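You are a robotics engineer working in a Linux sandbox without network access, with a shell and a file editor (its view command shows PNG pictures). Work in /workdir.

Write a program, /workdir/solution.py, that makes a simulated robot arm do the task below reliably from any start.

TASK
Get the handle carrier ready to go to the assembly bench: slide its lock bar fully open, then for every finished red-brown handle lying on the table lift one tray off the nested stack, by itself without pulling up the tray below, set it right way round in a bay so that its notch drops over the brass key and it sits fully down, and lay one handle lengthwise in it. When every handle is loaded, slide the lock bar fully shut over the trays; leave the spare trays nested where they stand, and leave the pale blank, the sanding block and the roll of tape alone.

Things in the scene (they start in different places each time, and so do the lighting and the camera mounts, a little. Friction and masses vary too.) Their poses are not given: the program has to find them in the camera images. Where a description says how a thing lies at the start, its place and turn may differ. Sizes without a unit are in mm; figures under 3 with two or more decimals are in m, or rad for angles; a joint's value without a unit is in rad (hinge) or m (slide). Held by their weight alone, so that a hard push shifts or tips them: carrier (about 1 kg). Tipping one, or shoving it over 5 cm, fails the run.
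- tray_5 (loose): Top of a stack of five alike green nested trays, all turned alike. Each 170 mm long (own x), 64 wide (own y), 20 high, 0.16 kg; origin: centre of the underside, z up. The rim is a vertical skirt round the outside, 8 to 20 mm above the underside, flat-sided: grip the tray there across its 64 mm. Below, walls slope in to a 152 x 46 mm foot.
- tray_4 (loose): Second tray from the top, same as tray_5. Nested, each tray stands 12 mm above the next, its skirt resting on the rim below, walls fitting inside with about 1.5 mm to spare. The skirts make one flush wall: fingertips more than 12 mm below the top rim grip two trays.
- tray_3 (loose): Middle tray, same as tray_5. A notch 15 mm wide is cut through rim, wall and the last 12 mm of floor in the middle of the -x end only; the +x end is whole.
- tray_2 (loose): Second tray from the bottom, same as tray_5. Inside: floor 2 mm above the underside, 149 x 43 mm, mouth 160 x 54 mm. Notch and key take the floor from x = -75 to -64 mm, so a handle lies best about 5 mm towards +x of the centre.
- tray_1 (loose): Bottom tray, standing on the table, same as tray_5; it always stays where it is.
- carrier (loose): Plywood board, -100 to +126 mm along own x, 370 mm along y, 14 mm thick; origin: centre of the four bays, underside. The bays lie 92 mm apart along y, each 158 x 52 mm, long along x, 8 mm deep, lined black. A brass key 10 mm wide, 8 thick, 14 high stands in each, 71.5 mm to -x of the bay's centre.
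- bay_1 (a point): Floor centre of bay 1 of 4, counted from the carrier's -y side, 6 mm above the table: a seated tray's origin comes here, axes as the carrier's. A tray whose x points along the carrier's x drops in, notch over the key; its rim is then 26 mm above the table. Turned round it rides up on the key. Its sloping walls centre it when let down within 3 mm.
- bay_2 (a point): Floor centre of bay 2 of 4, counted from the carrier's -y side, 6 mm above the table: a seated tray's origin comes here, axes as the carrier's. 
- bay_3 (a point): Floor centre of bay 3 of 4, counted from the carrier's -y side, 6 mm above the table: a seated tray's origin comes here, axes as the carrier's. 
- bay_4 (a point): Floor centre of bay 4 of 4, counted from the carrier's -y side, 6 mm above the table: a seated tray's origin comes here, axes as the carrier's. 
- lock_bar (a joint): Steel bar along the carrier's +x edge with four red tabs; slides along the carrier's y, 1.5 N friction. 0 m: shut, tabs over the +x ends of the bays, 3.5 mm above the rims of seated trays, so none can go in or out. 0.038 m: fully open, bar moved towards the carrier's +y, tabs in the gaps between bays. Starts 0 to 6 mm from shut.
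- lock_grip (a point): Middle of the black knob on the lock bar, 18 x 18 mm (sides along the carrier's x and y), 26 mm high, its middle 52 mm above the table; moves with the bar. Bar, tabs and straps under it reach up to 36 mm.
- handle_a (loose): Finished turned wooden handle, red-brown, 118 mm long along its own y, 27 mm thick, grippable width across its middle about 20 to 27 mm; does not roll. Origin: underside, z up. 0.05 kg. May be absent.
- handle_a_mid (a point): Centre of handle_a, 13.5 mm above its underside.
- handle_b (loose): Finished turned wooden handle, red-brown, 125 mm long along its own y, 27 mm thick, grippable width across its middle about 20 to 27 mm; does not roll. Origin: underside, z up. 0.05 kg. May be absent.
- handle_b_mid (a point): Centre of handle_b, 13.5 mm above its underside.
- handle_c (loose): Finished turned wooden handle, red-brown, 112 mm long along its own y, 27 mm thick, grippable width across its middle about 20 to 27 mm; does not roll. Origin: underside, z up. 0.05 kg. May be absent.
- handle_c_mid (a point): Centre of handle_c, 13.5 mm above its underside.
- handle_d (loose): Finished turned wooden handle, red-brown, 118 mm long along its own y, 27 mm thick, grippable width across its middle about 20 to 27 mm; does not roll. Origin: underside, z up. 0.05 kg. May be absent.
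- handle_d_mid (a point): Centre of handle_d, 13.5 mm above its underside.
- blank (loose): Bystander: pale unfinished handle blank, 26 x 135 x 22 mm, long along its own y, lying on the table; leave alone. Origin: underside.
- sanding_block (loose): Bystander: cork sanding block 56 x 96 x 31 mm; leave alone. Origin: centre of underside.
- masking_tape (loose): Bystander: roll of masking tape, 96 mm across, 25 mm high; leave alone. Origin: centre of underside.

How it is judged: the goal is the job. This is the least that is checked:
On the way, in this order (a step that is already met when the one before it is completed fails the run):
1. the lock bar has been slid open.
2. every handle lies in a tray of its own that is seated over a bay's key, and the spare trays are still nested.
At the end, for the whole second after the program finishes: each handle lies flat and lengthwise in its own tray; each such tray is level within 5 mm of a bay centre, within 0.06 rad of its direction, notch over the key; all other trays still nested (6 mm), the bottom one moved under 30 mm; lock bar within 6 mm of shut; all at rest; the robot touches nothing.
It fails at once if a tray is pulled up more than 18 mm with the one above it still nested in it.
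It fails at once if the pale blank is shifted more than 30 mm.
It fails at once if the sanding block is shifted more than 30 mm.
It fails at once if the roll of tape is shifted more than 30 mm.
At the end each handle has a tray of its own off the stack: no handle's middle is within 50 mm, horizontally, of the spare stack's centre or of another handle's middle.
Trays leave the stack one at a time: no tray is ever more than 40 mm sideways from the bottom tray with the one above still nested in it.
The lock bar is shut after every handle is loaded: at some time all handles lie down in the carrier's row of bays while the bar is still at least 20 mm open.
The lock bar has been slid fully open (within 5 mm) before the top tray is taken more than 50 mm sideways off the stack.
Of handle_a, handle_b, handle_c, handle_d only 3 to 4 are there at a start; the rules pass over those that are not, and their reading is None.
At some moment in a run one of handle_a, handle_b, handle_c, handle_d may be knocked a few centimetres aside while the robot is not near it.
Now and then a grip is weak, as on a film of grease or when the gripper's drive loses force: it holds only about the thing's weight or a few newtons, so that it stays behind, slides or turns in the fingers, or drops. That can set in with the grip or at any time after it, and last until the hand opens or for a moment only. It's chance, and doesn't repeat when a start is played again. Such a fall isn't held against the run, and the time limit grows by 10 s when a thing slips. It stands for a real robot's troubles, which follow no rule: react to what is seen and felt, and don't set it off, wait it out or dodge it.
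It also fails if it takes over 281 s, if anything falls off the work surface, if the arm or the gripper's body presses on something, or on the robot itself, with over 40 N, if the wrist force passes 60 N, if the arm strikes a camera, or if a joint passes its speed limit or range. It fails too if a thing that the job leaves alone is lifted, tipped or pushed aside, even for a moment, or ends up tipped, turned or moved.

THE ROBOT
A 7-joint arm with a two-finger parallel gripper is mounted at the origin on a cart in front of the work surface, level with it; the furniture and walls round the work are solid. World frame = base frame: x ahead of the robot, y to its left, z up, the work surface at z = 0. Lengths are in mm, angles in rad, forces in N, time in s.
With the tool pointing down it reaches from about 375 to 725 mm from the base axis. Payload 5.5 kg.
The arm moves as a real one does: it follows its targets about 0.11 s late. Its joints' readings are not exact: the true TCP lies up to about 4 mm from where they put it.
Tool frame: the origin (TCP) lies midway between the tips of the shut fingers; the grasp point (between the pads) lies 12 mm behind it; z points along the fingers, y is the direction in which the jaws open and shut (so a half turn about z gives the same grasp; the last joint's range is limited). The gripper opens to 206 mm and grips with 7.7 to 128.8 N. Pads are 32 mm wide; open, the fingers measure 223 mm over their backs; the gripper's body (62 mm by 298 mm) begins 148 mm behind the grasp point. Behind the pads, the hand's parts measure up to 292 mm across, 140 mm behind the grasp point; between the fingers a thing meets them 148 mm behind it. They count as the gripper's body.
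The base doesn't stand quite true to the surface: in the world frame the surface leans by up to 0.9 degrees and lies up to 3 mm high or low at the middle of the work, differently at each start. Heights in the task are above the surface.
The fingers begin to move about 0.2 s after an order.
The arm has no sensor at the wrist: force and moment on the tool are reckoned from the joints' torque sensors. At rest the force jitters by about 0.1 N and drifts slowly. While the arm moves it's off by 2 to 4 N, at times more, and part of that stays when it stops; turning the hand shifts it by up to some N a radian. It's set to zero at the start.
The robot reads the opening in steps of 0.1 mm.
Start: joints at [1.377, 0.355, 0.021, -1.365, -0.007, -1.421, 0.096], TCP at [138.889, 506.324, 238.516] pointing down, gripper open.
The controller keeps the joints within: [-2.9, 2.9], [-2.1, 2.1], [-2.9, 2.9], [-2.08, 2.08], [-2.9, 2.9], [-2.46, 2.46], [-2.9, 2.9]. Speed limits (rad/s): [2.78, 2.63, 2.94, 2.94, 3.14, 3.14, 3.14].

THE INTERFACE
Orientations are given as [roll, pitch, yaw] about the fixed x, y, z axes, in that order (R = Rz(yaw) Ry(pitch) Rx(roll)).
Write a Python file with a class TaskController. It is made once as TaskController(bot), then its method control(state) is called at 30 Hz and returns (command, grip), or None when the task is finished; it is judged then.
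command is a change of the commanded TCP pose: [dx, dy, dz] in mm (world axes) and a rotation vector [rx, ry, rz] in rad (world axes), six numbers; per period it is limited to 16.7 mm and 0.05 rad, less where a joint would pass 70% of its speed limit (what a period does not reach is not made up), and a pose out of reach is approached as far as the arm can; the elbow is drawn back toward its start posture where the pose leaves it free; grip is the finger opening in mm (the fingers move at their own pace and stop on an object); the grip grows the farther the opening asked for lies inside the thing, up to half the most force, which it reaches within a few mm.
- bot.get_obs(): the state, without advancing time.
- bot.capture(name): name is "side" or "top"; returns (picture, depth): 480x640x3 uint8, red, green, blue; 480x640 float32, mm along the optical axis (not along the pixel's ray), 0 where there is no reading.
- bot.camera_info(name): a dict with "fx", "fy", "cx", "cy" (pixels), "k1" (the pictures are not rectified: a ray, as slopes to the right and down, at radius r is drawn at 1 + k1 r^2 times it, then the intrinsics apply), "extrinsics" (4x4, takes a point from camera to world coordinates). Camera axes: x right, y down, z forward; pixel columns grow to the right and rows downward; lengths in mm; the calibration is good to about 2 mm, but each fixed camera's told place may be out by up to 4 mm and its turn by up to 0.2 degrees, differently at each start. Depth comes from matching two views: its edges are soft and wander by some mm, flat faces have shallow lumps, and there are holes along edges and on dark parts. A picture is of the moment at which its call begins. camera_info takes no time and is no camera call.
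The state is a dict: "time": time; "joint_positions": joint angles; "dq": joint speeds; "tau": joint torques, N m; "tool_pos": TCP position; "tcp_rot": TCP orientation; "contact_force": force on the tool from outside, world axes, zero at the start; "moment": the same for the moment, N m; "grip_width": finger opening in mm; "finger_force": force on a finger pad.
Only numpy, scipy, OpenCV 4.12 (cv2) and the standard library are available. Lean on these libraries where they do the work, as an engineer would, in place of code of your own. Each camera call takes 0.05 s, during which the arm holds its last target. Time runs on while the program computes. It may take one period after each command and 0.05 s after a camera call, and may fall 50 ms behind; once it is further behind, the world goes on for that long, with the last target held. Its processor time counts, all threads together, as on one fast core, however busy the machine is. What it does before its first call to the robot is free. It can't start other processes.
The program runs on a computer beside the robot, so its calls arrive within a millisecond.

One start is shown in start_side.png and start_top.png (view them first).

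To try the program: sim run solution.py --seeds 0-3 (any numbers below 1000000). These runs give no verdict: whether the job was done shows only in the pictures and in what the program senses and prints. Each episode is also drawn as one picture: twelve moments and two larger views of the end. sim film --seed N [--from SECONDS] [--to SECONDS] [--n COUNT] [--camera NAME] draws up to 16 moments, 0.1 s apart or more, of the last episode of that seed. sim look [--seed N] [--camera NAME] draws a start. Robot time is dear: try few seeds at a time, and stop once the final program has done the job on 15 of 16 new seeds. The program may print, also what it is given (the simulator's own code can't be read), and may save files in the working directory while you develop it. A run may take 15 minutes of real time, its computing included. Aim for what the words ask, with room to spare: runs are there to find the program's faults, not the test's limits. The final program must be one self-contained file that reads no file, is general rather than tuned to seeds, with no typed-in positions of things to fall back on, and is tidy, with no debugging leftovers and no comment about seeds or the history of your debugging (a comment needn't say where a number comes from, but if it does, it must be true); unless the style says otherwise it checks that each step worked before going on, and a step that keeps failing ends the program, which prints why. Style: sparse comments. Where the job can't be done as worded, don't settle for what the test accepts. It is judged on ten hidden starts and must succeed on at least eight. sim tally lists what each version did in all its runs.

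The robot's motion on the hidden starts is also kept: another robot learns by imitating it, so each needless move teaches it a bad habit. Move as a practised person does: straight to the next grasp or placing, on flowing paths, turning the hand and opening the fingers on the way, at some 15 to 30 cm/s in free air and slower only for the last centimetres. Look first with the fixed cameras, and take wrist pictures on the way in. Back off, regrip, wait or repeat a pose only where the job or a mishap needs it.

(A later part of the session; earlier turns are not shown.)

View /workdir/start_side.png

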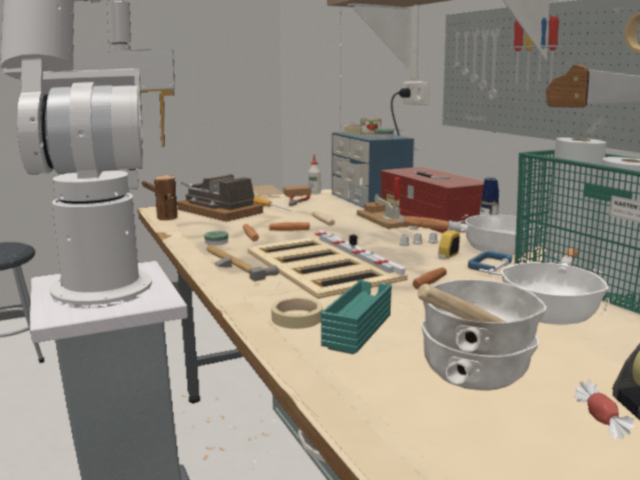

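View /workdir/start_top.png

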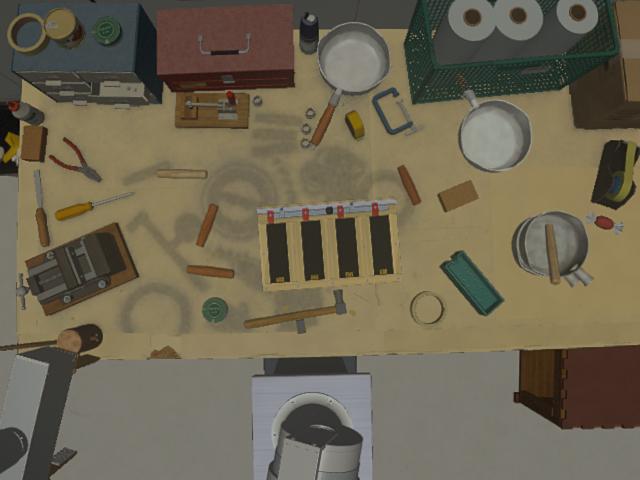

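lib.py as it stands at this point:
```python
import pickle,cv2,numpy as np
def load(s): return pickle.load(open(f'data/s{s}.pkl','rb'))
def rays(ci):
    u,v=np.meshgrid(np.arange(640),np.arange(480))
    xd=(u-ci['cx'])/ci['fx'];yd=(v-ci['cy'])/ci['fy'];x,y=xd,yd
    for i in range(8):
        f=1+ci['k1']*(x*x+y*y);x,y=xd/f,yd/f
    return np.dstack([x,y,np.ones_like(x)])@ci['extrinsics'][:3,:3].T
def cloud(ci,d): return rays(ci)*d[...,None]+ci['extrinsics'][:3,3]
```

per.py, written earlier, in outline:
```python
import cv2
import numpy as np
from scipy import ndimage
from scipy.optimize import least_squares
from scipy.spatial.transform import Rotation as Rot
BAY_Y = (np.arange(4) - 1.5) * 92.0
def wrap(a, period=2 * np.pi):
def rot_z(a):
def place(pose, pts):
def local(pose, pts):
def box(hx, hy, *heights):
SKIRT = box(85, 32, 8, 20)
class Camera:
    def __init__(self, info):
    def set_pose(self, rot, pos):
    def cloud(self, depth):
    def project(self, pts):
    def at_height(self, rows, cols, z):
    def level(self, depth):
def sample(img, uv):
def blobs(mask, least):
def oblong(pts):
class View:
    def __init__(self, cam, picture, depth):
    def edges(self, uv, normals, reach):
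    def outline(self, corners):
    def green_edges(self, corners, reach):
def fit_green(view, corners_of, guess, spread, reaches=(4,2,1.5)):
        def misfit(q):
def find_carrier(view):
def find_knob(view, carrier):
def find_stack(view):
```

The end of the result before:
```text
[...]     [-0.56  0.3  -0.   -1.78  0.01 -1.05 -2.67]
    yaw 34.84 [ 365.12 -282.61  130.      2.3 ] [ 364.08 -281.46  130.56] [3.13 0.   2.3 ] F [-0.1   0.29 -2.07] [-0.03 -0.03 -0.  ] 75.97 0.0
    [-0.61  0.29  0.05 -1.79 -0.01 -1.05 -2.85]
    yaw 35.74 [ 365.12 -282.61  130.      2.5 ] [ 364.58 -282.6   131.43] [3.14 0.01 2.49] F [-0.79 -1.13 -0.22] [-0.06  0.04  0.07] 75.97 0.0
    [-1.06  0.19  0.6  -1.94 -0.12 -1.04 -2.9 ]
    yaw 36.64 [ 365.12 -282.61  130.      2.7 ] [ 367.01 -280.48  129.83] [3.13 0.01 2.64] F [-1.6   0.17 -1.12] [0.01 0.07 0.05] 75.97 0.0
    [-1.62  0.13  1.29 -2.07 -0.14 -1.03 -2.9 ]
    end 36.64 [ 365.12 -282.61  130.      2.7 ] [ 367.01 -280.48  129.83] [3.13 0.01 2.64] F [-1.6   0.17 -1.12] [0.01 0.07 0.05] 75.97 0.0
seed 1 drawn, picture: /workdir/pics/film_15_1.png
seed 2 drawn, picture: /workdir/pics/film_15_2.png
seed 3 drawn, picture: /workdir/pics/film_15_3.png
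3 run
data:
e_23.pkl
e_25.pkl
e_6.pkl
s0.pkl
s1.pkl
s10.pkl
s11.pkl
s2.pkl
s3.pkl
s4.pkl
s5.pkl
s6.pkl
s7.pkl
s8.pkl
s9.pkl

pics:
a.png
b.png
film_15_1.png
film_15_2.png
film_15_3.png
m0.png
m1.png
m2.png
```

```bash
cd /workdir; python3 - <<'E'
from lib import *
from per import *
np.set_printoptions(precision=2,suppress=True,linewidth=170)
rows=[]
for f in(6,25,23):
  log,pics,info=pickle.load(open(f'data/e_{f}.pkl','rb'));cs=Camera(info[6]);r=[]
  for i in(2,5,7,8):
    n,here,yaw,top,side=pics[i];u,v=cs.project(here)
    r.append(cv2.resize(cv2.getRectSubPix(side[0],(120,120),(round(u)+.5,round(v)-25.5))[...,::-1],None,fx=4,fy=4,interpolation=cv2.INTER_CUBIC))
  rows.append(np.hstack(r))
  if f==6:
    t=[pics[i][3][0][...,::-1] for i in(3,6,8,9,10)]+[pics[6][4][0][...,::-1]]
    cv2.imwrite('pics/b.png',np.vstack([np.hstack(t[:3]),np.hstack(t[3:])]))
    L=np.array(log)
cv2.imwrite('pics/a.png',np.vstack(rows))
try:
  import matplotlib;matplotlib.use('Agg');import matplotlib.pyplot as P
  f,a=P.subplots(5,figsize=(18,13),sharex=True);t=L[:,0]
  a[0].plot(t,L[:,4:7]-np.array([np.interp(t-.11,t,L[:,i]) for i in(1,2,3)]).T);a[0].set_ylim(-6,6)
  a[1].plot(t,L[:,7:10]);a[1].set_ylim(-12,20);a[2].plot(t,L[:,10:13]);a[3].plot(t,L[:,13:16]);a[4].plot(t,L[:,[3,6]])
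  [x.grid() for x in a];P.tight_layout();P.savefig('pics/c.png')
except Exception as e:print(e)
for a,b in((0,2.5),(9.3,10.2),(17,20),(22.2,24.3),(29,30.7)):
  print()
  for l in L[(L[:,0]>a)&(L[:,0]<b)][::2]:print(np.r_[l[0],l[3],l[4:7]-l[1:4],l[7:16]])
E
```

View /workdir/pics/a.png

View /workdir/pics/b.png

```text
No module named 'matplotlib'

[  0.24 238.09  -0.01   0.02   0.01  -0.05  -0.15  -0.07  -0.02   0.01   0.01   0.   205.55   0.  ]
[  0.31 238.06  -0.07   0.66   0.33  -0.19   0.27  -0.1   -0.01   0.01   0.04   0.   205.55   0.  ]
[  0.38 237.97  -0.19   2.05   1.02   0.04   0.35  -0.52  -0.02   0.04  -0.01   0.   205.55   0.  ]
[  0.44 237.8    0.57   2.97   1.64   0.13   0.73  -0.03  -0.01  -0.06   0.05   0.   202.66   0.  ]
[  0.51 237.53   0.41   3.32   1.9    0.02   0.61   0.12  -0.03  -0.06   0.06   0.   189.82   0.  ]
[  0.57 237.15  -0.71   4.38   2.24  -0.21   0.56  -0.05  -0.01  -0.03   0.04   0.   173.77   0.  ]
[  0.64 236.62  -2.22   5.72   2.55  -0.08   1.25   0.48   0.06  -0.03   0.04   0.   156.97   0.  ]
[  0.71 235.95  -4.11   6.21   2.21  -0.29   1.52   0.04   0.06  -0.03   0.06   0.   139.96   0.  ]
[  0.78 235.11  -6.12   5.63   1.62  -0.95   2.45  -0.6    0.09   0.04   0.11   0.   122.84   0.  ]
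[  0.84 234.09  -7.15   5.24   1.41  -0.96   1.77   0.19   0.06   0.01   0.11   0.   105.82   0.  ]
[  0.91 232.89  -7.29   6.11   1.74  -0.89   2.7    0.35   0.12  -0.02   0.16   0.    88.7    0.  ]
[  0.97 231.51  -7.42   7.23   2.43  -1.23   2.63   0.49   0.11  -0.02   0.21   0.    71.69   0.  ]
[  1.04 229.93  -7.91   8.53   3.16  -1.1    1.43   1.27   0.12  -0.05   0.12   0.    54.57   0.  ]
[  1.11 228.15  -8.73   9.91   3.75  -0.78   1.49   0.38   0.07  -0.02   0.09   0.    37.56   0.  ]
[  1.18 226.17  -9.71  11.2    4.17  -0.37   2.22   0.67   0.12  -0.05   0.09   0.    20.44   0.  ]
[  1.24 223.99 -10.71  12.36   4.5   -0.6    2.22   0.67   0.12  -0.02   0.12   0.     5.88   0.  ]
[  1.31 221.61 -11.69  13.47   4.81  -1.     2.49   1.76   0.18  -0.05   0.15   0.     1.5    0.  ]
[  1.38 219.04 -12.65  14.56   5.14  -1.09   1.39   1.64   0.14  -0.05   0.11   0.     0.43   0.  ]
[  1.44 216.28 -13.58  15.69   5.52  -0.92   1.22   0.62   0.07  -0.01   0.1    0.     0.43   0.  ]
[  1.51 213.34 -14.51  16.79   5.9   -1.11   1.21   0.9    0.09  -0.02   0.1    0.     0.43   0.  ]
[  1.57 210.21 -15.41  17.86   6.28  -0.48   1.96   0.28   0.09  -0.02   0.1    0.     0.43   0.  ]
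[  1.64 206.92 -16.29  18.87   6.62  -1.15   2.06   0.8    0.11  -0.03   0.14   0.     0.43   0.  ]
[  1.71 203.46 -17.14  19.84   6.95  -1.04   0.93   0.23   0.06  -0.01   0.09   0.     0.43   0.  ]
[  1.77 199.85 -17.94  20.75   7.24  -1.82   1.19  -0.06   0.04   0.04   0.14   0.     0.43   0.  ]
[  1.84 196.1  -18.67  21.59   7.53  -2.4    1.3    0.03   0.03   0.08   0.19   0.     0.43   0.  ]
[  1.91 192.22 -19.37  22.4    7.8   -1.06   0.44   1.03   0.07  -0.03   0.06   0.     0.43   0.  ]
[  1.98 188.22 -19.98  23.11   8.04  -1.19   2.02   0.95   0.11  -0.03   0.18   0.     0.43   0.  ]
[  2.04 184.12 -20.57  23.75   8.26  -1.85   1.82   0.53   0.09   0.01   0.19   0.     0.43   0.  ]
[  2.11 179.93 -21.13  24.29   8.48  -1.26   0.73  -0.39   0.02   0.02   0.08   0.     0.43   0.  ]
[  2.17 175.66 -21.59  24.87   9.11  -2.19   1.29  -1.46  -0.02   0.13   0.17   0.     0.43   0.  ]
[  2.24 171.32 -21.88  25.55  10.28  -1.13   1.39   0.13   0.04   0.01   0.14   0.     0.43   0.  ]
[  2.31 166.94 -21.97  26.2   11.55  -2.34   1.34   0.34   0.02   0.07   0.19   0.     0.43   0.  ]
[  2.38 162.52 -22.06  26.62  12.24  -1.8    1.78   0.29   0.03   0.05   0.19   0.     0.43   0.  ]
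[  2.44 158.08 -22.16  26.78  12.42  -2.21   1.86   0.38   0.05   0.04   0.22   0.     0.43   0.  ]

[ 9.31 41.16 -1.65  0.01  5.63 -3.5   1.63 -0.73  0.05  0.01  0.1  45.   45.05  0.  ]
[ 9.38 41.16 -3.66 -0.09 -0.31 -4.02  0.54 -0.89  0.03  0.02  0.01 15.   45.05  0.  ]
[ 9.44 41.16 -3.61  0.05 -2.02 -3.19  0.55  0.34  0.02 -0.07 -0.   15.   45.05  0.  ]
[ 9.51 41.16 -3.12  0.22 -2.08 -3.32  0.44  0.96  0.02 -0.05 -0.   15.   45.05  0.  ]
[ 9.57 41.16 -2.91  0.28 -2.13 -3.5   0.61  0.95  0.02 -0.03  0.   15.   42.05  0.  ]
[ 9.64 41.16 -2.7   0.06 -2.15 -3.11 -2.59  0.14 -1.67 -0.18 -0.04 15.   29.21  3.97]
[ 9.71 41.16 -2.53 -0.23 -2.15 -3.49 -0.66  0.9  -0.38 -0.02  0.03 15.   18.62  0.69]
[ 9.78 41.16 -2.46 -0.19 -2.14 -5.24 -0.17  0.05 -0.22  0.41  0.05 15.   17.66 64.4 ]
[ 9.84 41.16 -2.29  0.13 -1.96 -4.03  0.24 -6.3  -0.08  0.06  0.07 15.   17.66 64.4 ]
[ 9.91 41.16 -2.02  0.51 -1.6  -4.74  0.66 -7.18 -0.01  0.09  0.05 15.   17.66 64.4 ]
[ 9.97 41.16 -1.56  0.55 -1.11 -5.    0.31 -8.13  0.02  0.11 -0.04 15.   17.66 64.4 ]
[10.04 41.16 -0.95  0.55 -0.65 -4.45  0.26 -8.05  0.06 -0.02 -0.03 15.   17.66 64.4 ]
[10.11 41.16 -0.51  0.53 -0.23 -4.64  0.28 -8.35  0.07 -0.06 -0.03 15.   17.66 64.4 ]
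[10.18 41.16 -0.12  0.5   0.09 -4.07  0.26 -8.5   0.09 -0.15 -0.04 15.   17.66 64.4 ]

[ 17.01 111.64   5.58  14.88   2.26  -4.67   1.82   0.09   0.05   0.11  -0.08  50.    49.97   0.  ]
[ 17.07 111.66   4.22  12.21   2.36  -4.17   2.01   0.26   0.03   0.09  -0.03  50.    49.97   0.  ]
[ 17.14 111.69   2.56   9.8    2.38  -5.11   3.15   0.53   0.05   0.12  -0.02  50.    49.97   0.  ]
[ 17.21 111.71   1.33   7.37   2.23  -5.17   3.49   0.21   0.05   0.16   0.03  50.    49.97   0.  ]
[ 17.27 111.72   1.09   5.71   1.79  -5.11   2.33   0.93  -0.01   0.1   -0.05  50.    49.97   0.  ]
[ 17.34 111.73   1.53   5.08   1.14  -4.43   2.35  -0.61   0.07   0.13  -0.04  50.    49.97   0.  ]
[ 17.41 111.74   2.02   4.87   0.54  -4.1    2.86  -0.19   0.1    0.06  -0.05  50.    49.97   0.  ]
[ 17.48 111.74   1.82   4.03   0.24  -3.91   3.03   0.2    0.07   0.06  -0.02  50.    49.97   0.  ]
[ 17.54 111.75   1.19   2.74   0.21  -4.32   2.65   0.01   0.06   0.1   -0.05  50.    49.97   0.  ]
[ 17.61 111.75   0.68   1.74   0.18  -4.22   2.86   0.23   0.08   0.09  -0.03  50.    49.97   0.  ]
[ 17.68 111.65   0.43   1.17   0.1   -4.41   3.07  -0.05   0.12   0.1   -0.02  50.    49.97   0.  ]
[ 17.74 109.62   0.61   0.88   1.95  -4.33   3.45  -0.09   0.12   0.09  -0.02  50.    49.97   0.  ]
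[ 17.81 104.05   0.98   0.75   7.33  -4.49   3.47   0.38   0.11   0.07  -0.02  50.    49.97   0.  ]
[17.88 95.69  1.35  0.76 15.07 -5.08  3.86  2.    0.17  0.14 -0.04 50.   49.97  0.  ]
[17.94 86.7   3.05 -0.53 20.49 -4.86  2.48  3.09  0.03  0.02 -0.13 50.   49.97  0.  ]
[18.01 79.52  3.34 -1.09 19.82 -4.59  1.75  2.42 -0.02 -0.04 -0.15 50.   49.97  0.  ]
[18.07 75.76  1.05  0.08 13.19 -4.94  1.98  1.07  0.    0.02 -0.16 50.   49.97  0.  ]
[18.14 75.05 -1.88  1.95  4.42 -4.09  0.76 -0.34 -0.02  0.01 -0.17 50.   49.97  0.  ]
[18.21 75.05 -3.47  3.25 -1.23 -4.86  0.69 -0.47 -0.03  0.03 -0.21 50.   49.97  0.  ]
[18.27 75.05 -2.96  3.01 -2.45 -3.86  0.5   2.37 -0.06 -0.08 -0.2  50.   49.97  0.  ]
[18.34 75.05 -2.53  2.33 -2.58 -4.7   0.68  1.61 -0.04 -0.01 -0.22 50.   49.97  0.  ]
[18.41 75.05 -2.27  1.99 -2.7  -4.81  0.65  1.57 -0.04 -0.01 -0.22 50.   49.97  0.  ]
[18.48 74.75 -1.87  1.72 -2.29 -5.26  0.81  1.08 -0.01  0.03 -0.24 50.   49.97  0.  ]
[18.64 74.15 -0.47  0.92  0.05 -5.06  1.15  0.67  0.05  0.08 -0.22 50.   49.97  0.  ]
[18.71 73.55  0.06  0.34  1.15 -5.08  1.01  0.4   0.05  0.1  -0.21 50.   49.97  0.  ]
[18.77 72.95  0.83 -0.33  1.92 -5.08  1.11 -0.05  0.07  0.13 -0.2  50.   49.97  0.  ]
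[18.84 72.35  1.7  -0.76  2.39 -4.86  0.87  0.44  0.04  0.07 -0.22 50.   49.97  0.  ]
[18.91 71.75  2.07 -0.85  2.54 -4.68  0.51  0.47  0.02  0.06 -0.24 50.   49.97  0.  ]
[18.98 71.15  1.68 -0.54  2.34 -4.39  0.3   0.91  0.    0.03 -0.23 50.   49.97  0.  ]
[19.04 70.55  0.98 -0.13  2.06 -4.29  0.    0.66  0.01  0.05 -0.23 50.   49.97  0.  ]
[19.11 69.95  0.48  0.14  1.88 -4.29 -0.17  0.7   0.    0.05 -0.24 50.   49.97  0.  ]
[19.18 69.35  0.32  0.22  1.87 -4.32 -0.14  1.14 -0.02  0.02 -0.25 50.   49.97  0.  ]
[19.24 68.75  0.36  0.19  1.96 -4.23 -0.06  1.31 -0.03  0.   -0.24 50.   49.97  0.  ]
[19.31 68.15  0.5   0.14  2.1  -3.87  0.01  1.09 -0.02  0.01 -0.22 50.   49.97  0.  ]
[19.38 67.55  0.57  0.11  2.22 -3.78  0.11  1.04 -0.01  0.01 -0.2  50.   49.97  0.  ]
[19.44 66.95  0.58  0.11  2.33 -3.89 -0.04  1.   -0.02  0.01 -0.22 50.   49.97  0.  ]
[19.51 66.35  0.58  0.11  2.45 -3.99  0.2   4.19  0.08  0.06 -0.22 50.   49.97  1.55]
[19.57 66.35  0.59  0.06  2.07 -4.41  1.97 14.18  0.64  0.23 -0.24 50.   49.97  6.64]
[19.64 66.35  0.59  0.01  1.86 -5.11  3.44 22.31  1.08  0.41 -0.25 50.   49.97 10.59]
[19.71 66.35  0.62 -0.05  1.77 -6.17  4.58 26.45  1.43  0.72 -0.28 50.   49.97 12.66]
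[19.77 66.35  0.72 -0.47  1.71 -5.81  2.07 24.67  0.75  0.59 -0.26 50.   49.97 11.89]
[19.84 66.38  0.76 -0.65  1.63 -6.35  2.99 28.62  1.01  0.74 -0.26 50.   49.97 13.87]
[19.91 66.91  0.73 -0.67  0.97 -6.02  3.8  34.81  1.23  0.7  -0.25 50.   49.97 17.02]
[19.98 68.38  0.75 -0.75 -0.55 -7.29  4.29 35.95  1.38  1.05 -0.28 50.   49.97 17.69]

[22.21 60.02 -0.78  0.96 -0.14 -5.02  1.29  0.37  0.05  0.08 -0.2  90.   89.99  0.  ]
[22.27 60.02 -0.65  0.9  -0.18 -4.89  1.21  0.55  0.04  0.08 -0.19 60.   89.99  0.  ]
[22.34 60.02 -0.53  0.85 -0.2  -5.01  1.4   0.46  0.05  0.07 -0.18 60.   89.99  0.  ]
[22.41 60.02 -0.44  0.78 -0.23 -5.1   1.42  0.48  0.04  0.07 -0.19 60.   89.99  0.  ]
[22.48 60.02 -0.34  0.72 -0.25 -5.12  1.36  0.35  0.04  0.08 -0.2  60.   87.1   0.  ]
[22.54 60.02 -0.28  0.66 -0.27 -5.22  1.4   0.46  0.03  0.08 -0.2  60.   74.15  0.  ]
[22.61 60.02 -0.25  0.55 -0.3  -5.79  0.3   1.13 -0.12  0.17 -0.17 60.   63.77 33.11]
[22.68 60.02 -0.21  0.54 -0.32 -5.72  1.85  2.03  0.11  0.21 -0.19 60.   63.56 64.4 ]
[22.74 60.02 -0.17  0.51 -0.34 -5.77  1.88  2.63  0.15  0.23 -0.18 60.   63.56 64.4 ]
[22.81 60.02 -0.13  0.49 -0.36 -5.77  2.07  3.39  0.19  0.25 -0.18 60.   63.56 64.4 ]
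[22.88 60.02 -0.08  0.46 -0.38 -5.83  2.23  4.23  0.23  0.26 -0.17 60.   63.56 64.4 ]
[22.94 60.02 -0.04  0.45 -0.4  -5.89  2.44  4.92  0.26  0.29 -0.17 60.   63.56 64.4 ]
[23.01 60.02 -0.01  0.43 -0.42 -6.07  2.53  5.73  0.3   0.31 -0.18 60.   63.56 64.4 ]
[23.07 60.02  0.05  0.38 -0.37 -5.92  2.28  3.41  0.15  0.27 -0.17 60.   63.56 64.4 ]
[23.14 60.02  0.21  0.33 -0.17 -5.48  1.89 -0.72  0.08  0.15 -0.18 60.   63.56 64.4 ]
[23.21 60.02  0.34  0.34 -0.02 -5.32  2.   -0.9   0.1   0.14 -0.17 60.   63.56 64.4 ]
[23.38 60.79  0.29  0.37 -0.54 -5.12  1.66 -1.15  0.07  0.1  -0.17 60.   63.56 64.4 ]
[23.44 64.9   0.25  0.31 -4.51 -4.98  1.81 -1.49  0.08  0.1  -0.15 60.   63.56 64.4 ]
[ 23.51  72.72   0.38   0.07 -11.71  -4.96   1.86  -2.31   0.08   0.09  -0.15  60.    63.56  64.39]
[ 23.57  82.51  -1.07   1.05 -18.97  -4.1    1.86  -4.24   0.08   0.07  -0.1   60.    63.56  64.4 ]
[ 23.64  91.62  -3.52   2.86 -21.46  -5.58   2.54  -4.71   0.26   0.31  -0.13  60.    63.56  64.4 ]
[ 23.71  97.7   -2.84   2.38 -17.31  -4.5    2.38  -2.96   0.21   0.22  -0.09  60.    63.56  64.39]
[23.77 99.91 -0.3   0.57 -8.86 -4.48  1.79 -1.37  0.14  0.16 -0.14 60.   63.56 64.4 ]
[ 23.84 100.02   1.93  -1.    -0.92  -3.4    0.72   0.32   0.08   0.08  -0.14  60.    63.56  64.4 ]
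[ 23.91 100.02   2.96  -1.68   2.6   -3.7    1.28  -0.83   0.11   0.11  -0.13  60.    63.56  64.4 ]
[ 23.98 100.02   2.49  -1.26   2.75  -3.72   1.44  -2.17   0.12   0.14  -0.11  60.    63.56  64.4 ]
[ 24.04 100.02   2.25  -0.98   2.7   -4.27   1.78  -3.05   0.19   0.21  -0.13  60.    63.56  64.4 ]
[ 24.11 100.02   2.19  -0.88   2.68  -4.13   1.67  -2.87   0.19   0.18  -0.14  60.    63.56  64.4 ]
[ 24.18 100.02   2.05  -1.01   2.69  -4.34   1.54  -2.32   0.13   0.18  -0.13  60.    63.56  64.4 ]
[ 24.24 100.02   1.84  -0.9    2.57  -4.13   1.47  -2.26   0.12   0.14  -0.13  60.    63.56  64.39]

[29.01 36.51  6.04  2.51 15.98 -1.    1.61  0.58  0.08 -0.16  0.06 60.   63.56 64.4 ]
[29.07 33.56  3.98  1.75 10.72 -1.38  1.58 -0.76  0.06 -0.1   0.1  60.   63.56 64.4 ]
[29.14 33.01  1.04  0.59  3.9  -1.19  3.05  8.09  0.36 -1.1   0.26 60.   63.56 64.44]
[29.21 32.41 -0.75 -0.09  0.26 -1.68  1.95  7.97  0.19 -1.13  0.16 60.   63.56 64.45]
[29.27 31.81 -1.89 -0.34 -0.59 -3.69  0.97 -1.46 -0.02  0.27  0.06 60.   63.56 64.39]
[29.34 31.21 -1.82 -0.28 -0.1  -4.51  0.82 -0.16 -0.05  0.58  0.03 60.   63.56 64.39]
[29.41 30.61 -1.51 -0.21  0.57 -4.56  0.86 -0.43 -0.04  0.61  0.01 60.   63.56 64.39]
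[29.48 30.01 -1.12 -0.1   1.19 -4.79  0.84  0.87 -0.04  0.67 -0.01 60.   63.56 64.39]
[29.54 29.41 -1.03 -0.09  1.47 -4.9   1.08  4.5   0.04  0.87 -0.02 60.   63.56 64.4 ]
[29.61 28.81 -1.09 -0.15  1.51 -5.14  1.08  9.4   0.06  1.2  -0.05 60.   63.56 64.41]
[29.68 28.51 -1.23 -0.26  1.18 -5.08  1.25 14.94  0.09  1.51 -0.07 60.   63.56 64.43]
[29.74 28.51 -1.36 -0.41  0.63 -5.41  0.8  17.81  0.07  1.74 -0.11 60.   63.56 64.44]
[29.81 28.51 -1.49 -0.52  0.25 -3.76  0.74 15.77 -0.02  1.23  0.04 60.   63.56 64.42]
[29.88 28.51 -1.57 -0.6   0.13 -4.37  0.82 17.33  0.06  1.45 -0.08 60.   63.56 64.44]
[29.94 28.51 -1.55 -0.57  0.16 -5.71  0.2  16.27 -0.15  1.85 -0.06 60.   63.56 64.44]
[30.01 28.51 -1.55 -0.58  0.15 -5.61  0.38 16.6  -0.1   1.82 -0.06 76.   63.56 64.44]
[30.07 28.51 -1.54 -0.57  0.15 -6.2   0.13 17.09 -0.16  1.99 -0.06 76.   63.56 64.44]
[30.14 28.51 -1.53 -0.57  0.13 -6.79  0.05 17.69 -0.2   2.15 -0.05 76.   63.56 64.44]
[30.21 28.51 -1.44 -0.51  0.07 -3.36  0.78  0.48  0.03  0.07  0.04 76.   66.45  0.  ]
[30.27 28.51 -1.45 -0.42 -0.14 -3.08  0.94  0.32  0.04  0.04  0.05 76.   73.51  0.  ]
[30.34 28.51 -1.32 -0.26 -0.23 -3.22  0.96  0.27  0.03  0.04  0.04 76.   75.44  0.  ]
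[30.41 28.51 -0.81 -0.01 -0.13 -2.96  1.17  0.23  0.05  0.04  0.06 76.   75.86  0.  ]
[30.48 28.51 -0.2   0.22  0.06 -2.85  1.51  0.09  0.06  0.06  0.08 76.   75.97  0.  ]
[30.54 28.51  0.24  0.39  0.22 -2.91  1.43 -0.04  0.06  0.06  0.08 76.   75.97  0.  ]
[30.61 28.51  0.48  0.49  0.32 -3.    1.5  -0.05  0.06  0.06  0.07 76.   75.97  0.  ]
[30.68 28.61  0.57  0.52  0.24 -3.09  1.44 -0.23  0.06  0.09  0.08 76.   75.97  0.  ]
```

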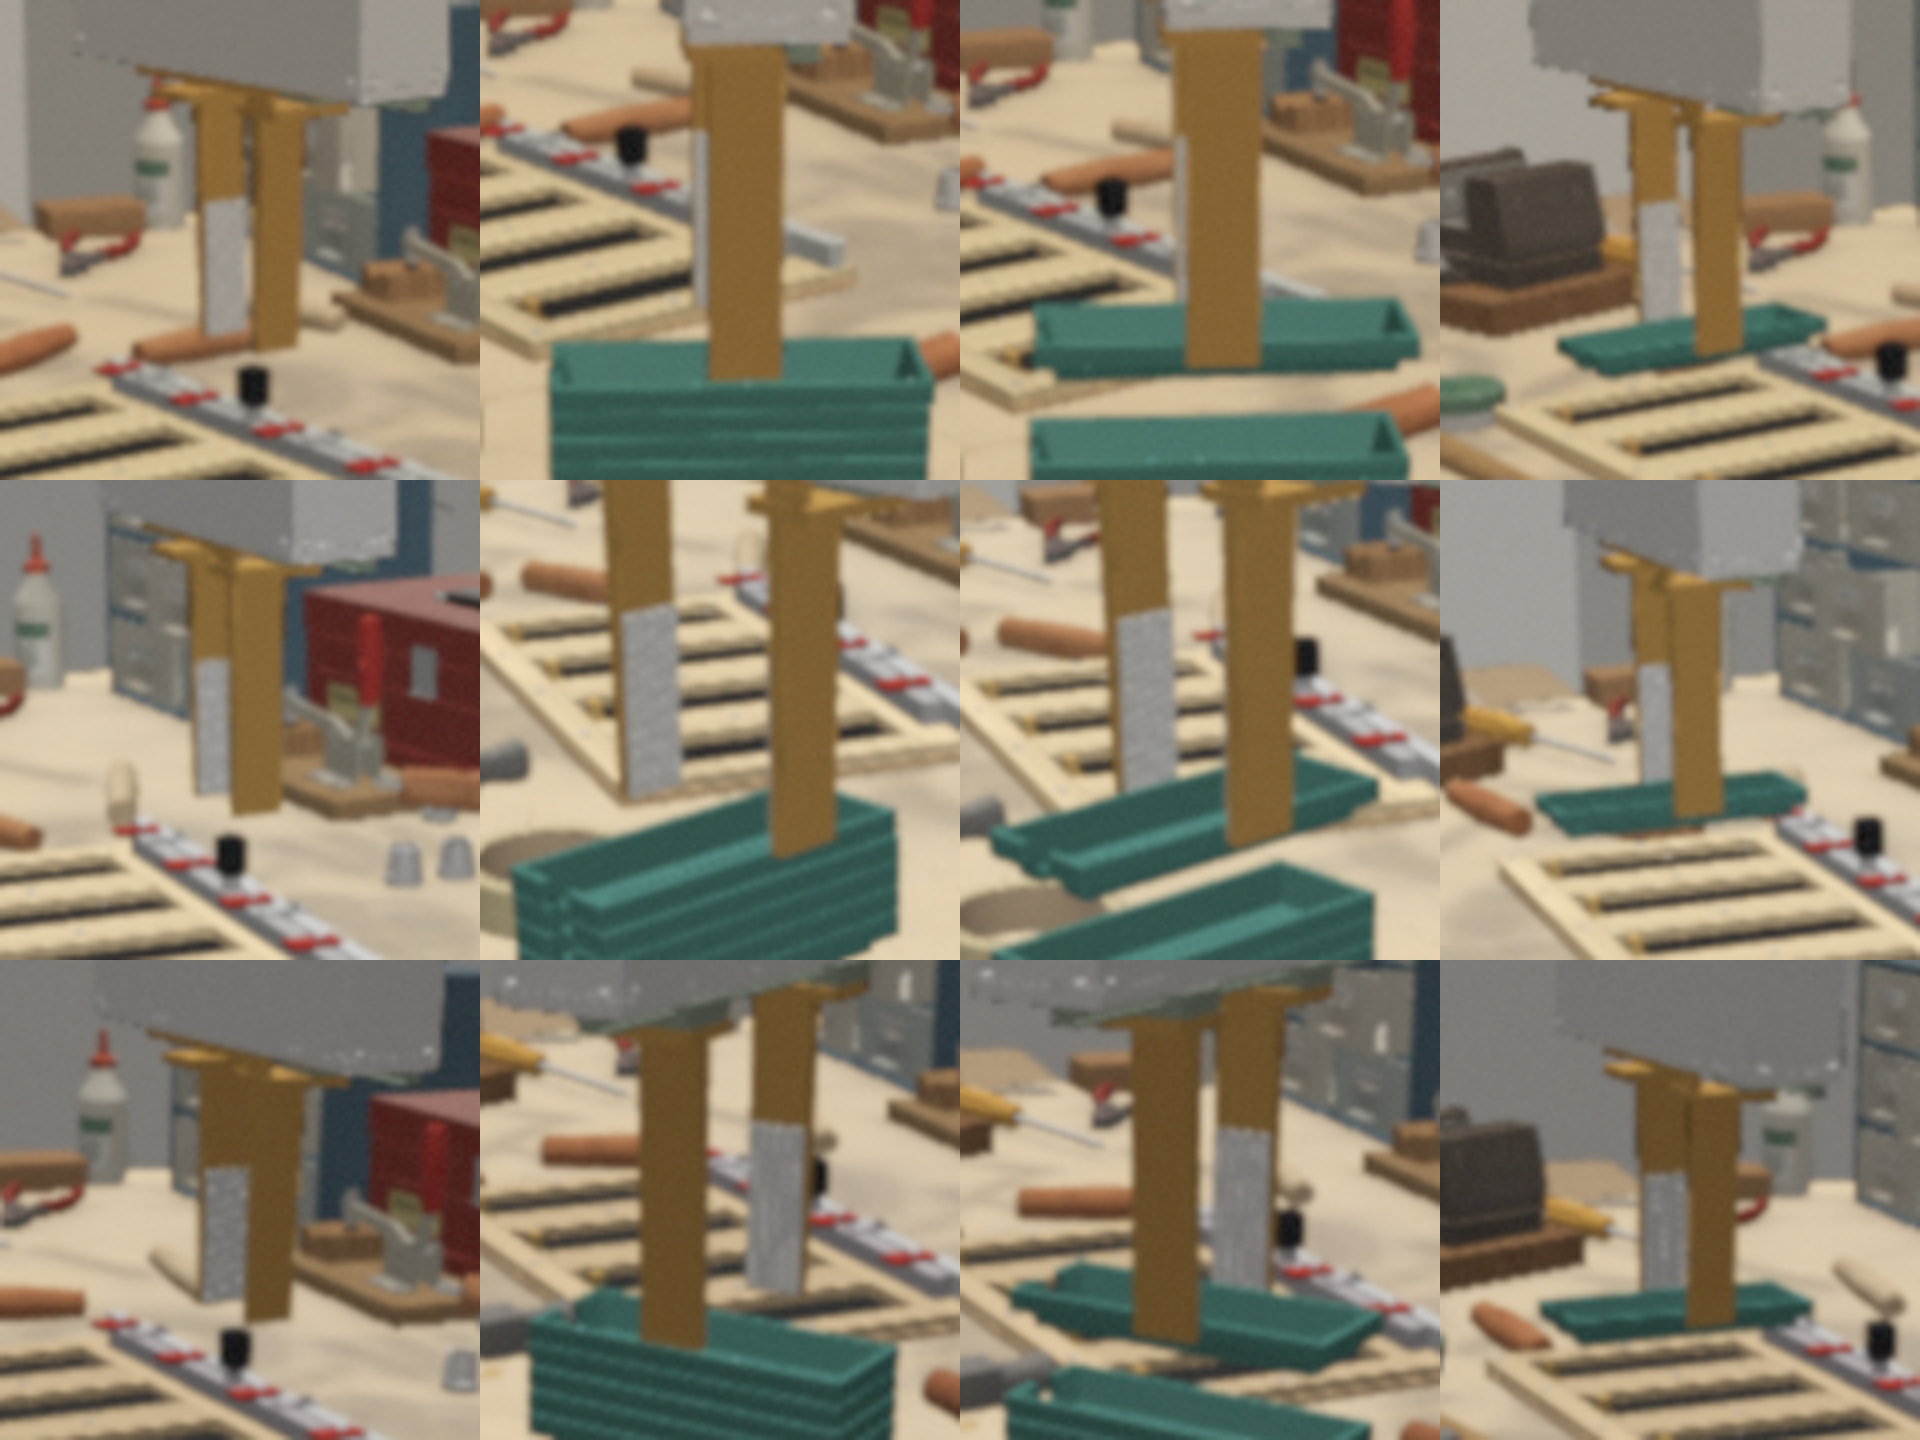

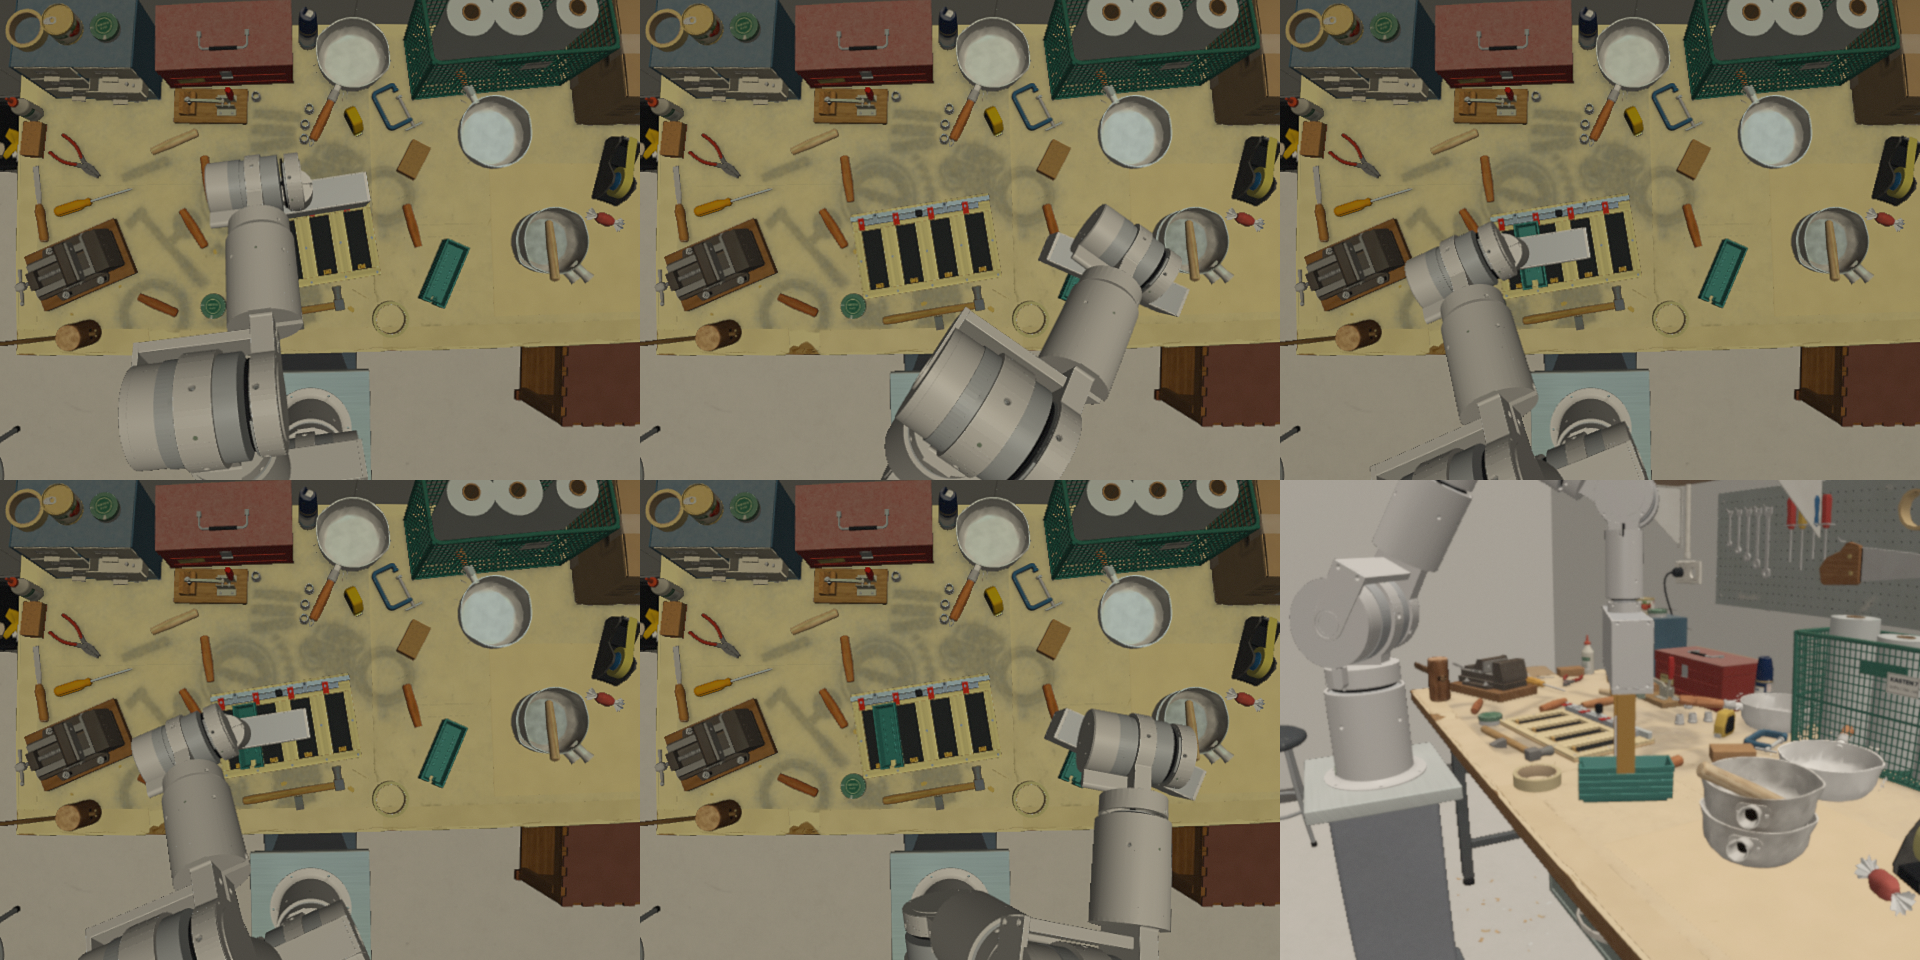

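```bash
cd /workdir; python3 - <<'E'
from lib import *
from per import *
np.set_printoptions(precision=2,suppress=True,linewidth=190)
for f in(6,25,23):
  log,pics,info=pickle.load(open(f'data/e_{f}.pkl','rb'));cs=Camera(info[6]);tilt,org=info[3:5]
  cs.set_pose(tilt.T@cs.rot,tilt.T@(cs.pos-org));k=info[1].copy();k[2]=52
  a=np.cross(k-cs.pos,[0,0,1]);a/=np.linalg.norm(a)
  bg=pics[0][4][0]
  s=np.arange(-28,28.1,1);g=k+s[None,:,None]*a+np.arange(-24,25)[:,None,None]*np.array([0,0,1])
  v=sample(bg.max(2).astype('f4'),cs.project(g));w=np.clip((0.55*np.median(v)-v)/(.25*np.median(v)),0,1)
  print(f,'knob',(w*s).sum()/w.sum(),w.sum(),(w.sum(1)*np.arange(-24,25)).sum()/w.sum())
  for i in(1,2,3,4,5,8):
    n,here,yaw,top,side=pics[i];df=cv2.absdiff(side[0],bg).max(2).astype('f4')
    s=np.arange(-60,60.1,1);g=here+s[None,:,None]*a+np.arange(30,130,2)[:,None,None]*np.array([0,0,1])
    w=np.clip((sample(df,cs.project(g))-8)/12,0,1);p=np.percentile(w,65,axis=0)
    print('  ',n,(p*s).sum()/p.sum(),p.sum(),np.median(df))
for s in range(12):
  D=load(s);cam=Camera(D['top_info']);cam.level(D['top'][0][1]);v=View(cam,*D['top'][0]);o=[]
  for px in blobs((v.redness>.2)&(v.cloud[...,0]>220),150):
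    c,y,l,w=oblong(cam.at_height(*px,15))
    if np.hypot(*c[:2])<870:o.append('(%d %d|%d %d r%.2f h%d)'%(*c[:2],l,w,np.median(v.redness[px]),np.median(v.height[px])))
  H=cv2.medianBlur(v.height,5);m=v.valid&(v.cloud[...,0]>330)&(np.hypot(v.cloud[...,0],v.cloud[...,1])<880)
  print(s,*o,np.percentile(H[m],99.9))
E
```

```text
6 knob 9.361867751510221 319.9484 -4.132479961233325
   over 6.008398175671507 42.296936 2.0
   open 6.353152223301276 69.01346 2.0
   gripped 5.957481653625835 54.03834 2.0
   stack -16.06340111281536 88.87179 2.0
   open -15.436387192572218 90.12044 2.0
   hover 7.5158329130514225 71.43458 2.0
25 knob -3.581869382025742 341.8018 -1.6984930251984423
   over 0.6499930039405823 42.878387 2.0
   open 0.3421916030858604 58.935165 2.0
   gripped -0.20153033869351944 48.931213 2.0
   stack 0.0 121.0 1.0
   open 0.0 121.0 2.0
   hover 1.0278985153887072 61.38485 1.0
23 knob 0.1732551492449933 364.7554 -1.2461660869885558
   over 3.8781062354862077 41.930008 2.0
   open 4.471377922197267 65.32434 2.0
   gripped 4.012256888729312 51.510197 2.0
   stack -1.7375329137393085 116.61018 3.0
   open -0.8637488416034373 110.3371 3.0
   hover 5.530408536779452 69.24064 2.0
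0 (821 -45|113 23 r0.33 h71) (618 294|113 21 r0.40 h20) (583 -389|107 22 r0.42 h21) (539 521|85 40 r0.22 h27) (524 335|120 21 r0.33 h21) (398 571|343 55 r0.22 h29) (266 596|69 35 r0.24 h100) 1368.4543
1 (817 -40|115 24 r0.44 h73) (666 268|121 23 r0.38 h21) (531 -274|113 23 r0.45 h21) (533 305|114 23 r0.45 h21) (435 553|330 151 r0.31 h29) (332 401|109 22 r0.47 h19) (298 60|240 5 r0.24 h12) (261 595|66 64 r0.31 h83) (240 761|155 8 r0.24 h71) (152 -639|152 62 r0.34 h1368) (190 604|63 28 r0.28 h341) 138.73993
2 (822 -43|114 23 r0.39 h74) (647 -307|106 22 r0.45 h21) (569 243|119 22 r0.35 h22) (439 550|336 146 r0.23 h30) (497 360|113 22 r0.43 h21) (250 594|112 60 r0.25 h116) (244 774|187 7 r0.23 h1392) (200 -787|190 6 r0.38 h1392) (188 -632|102 37 r0.33 h1392) 142.46802
3 (820 -47|115 22 r0.34 h72) (558 274|112 22 r0.40 h21) (536 520|83 41 r0.23 h28) (519 -312|108 21 r0.42 h19) (425 502|143 58 r0.22 h29) (421 258|114 22 r0.40 h18) (344 674|94 25 r0.23 h25) 135.32178
4 (816 -42|114 24 r0.35 h72) (567 -221|114 23 r0.41 h22) (435 554|335 150 r0.23 h28) (528 355|121 22 r0.33 h22) (398 341|114 23 r0.41 h20) (262 596|65 63 r0.28 h95) (132 -648|159 48 r0.27 h1371) (191 605|64 30 r0.24 h348) 135.98303
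5 (819 -45|114 24 r0.36 h70) (550 -348|112 23 r0.41 h21) (436 548|336 145 r0.23 h26) (498 357|119 23 r0.34 h22) (422 418|113 23 r0.41 h18) (249 592|109 60 r0.28 h118) (195 -816|169 9 r0.33 h1394) 138.39172
6 (821 -44|115 23 r0.30 h70) (643 310|120 22 r0.30 h21) (525 -272|111 22 r0.33 h18) (462 358|113 23 r0.37 h20) (467 285|106 22 r0.36 h19) (359 630|261 25 r0.23 h31) (262 591|67 58 r0.24 h85) 133.69788
7 (821 -45|115 24 r0.35 h73) (629 225|120 22 r0.33 h22) (616 -335|107 23 r0.44 h22) (611 344|114 23 r0.41 h22) (512 287|114 23 r0.41 h21) (434 551|336 151 r0.23 h28) (258 591|66 58 r0.28 h86) (194 604|67 32 r0.23 h1371) 138.9845
8 (819 -47|115 24 r0.41 h71) (623 299|115 23 r0.42 h19) (585 -381|119 23 r0.34 h19) (598 630|98 27 r0.26 h25) (433 547|336 145 r0.23 h28) (509 282|114 23 r0.42 h21) (384 372|106 24 r0.44 h20) (246 588|111 61 r0.30 h118) (242 754|150 8 r0.23 h1382) (133 -640|184 95 r0.29 h1382) 135.81616
9 (825 -44|113 24 r0.36 h72) (592 332|108 23 r0.43 h18) (577 -397|114 22 r0.41 h17) (532 230|114 23 r0.41 h19) (438 553|341 144 r0.23 h29) (364 395|121 23 r0.34 h21) (270 592|65 59 r0.28 h80) (208 601|59 28 r0.24 h356) 137.77283
10 (819 -43|115 23 r0.40 h68) (655 -244|112 23 r0.44 h21) (431 557|337 150 r0.26 h28) (472 349|108 22 r0.38 h19) (334 373|115 22 r0.38 h23) (255 601|73 46 r0.23 h106) (244 758|170 8 r0.25 h76) (130 -649|172 44 r0.31 h1397) 133.83563
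11 (816 -45|114 23 r0.38 h71) (640 301|114 22 r0.43 h20) (595 633|97 25 r0.28 h22) (544 382|119 23 r0.35 h19) (429 550|334 147 r0.27 h31) (500 -381|113 23 r0.42 h20) (508 274|108 22 r0.44 h20) (239 596|115 61 r0.25 h118) (76 -643|106 61 r0.27 h1370) 140.9314
```

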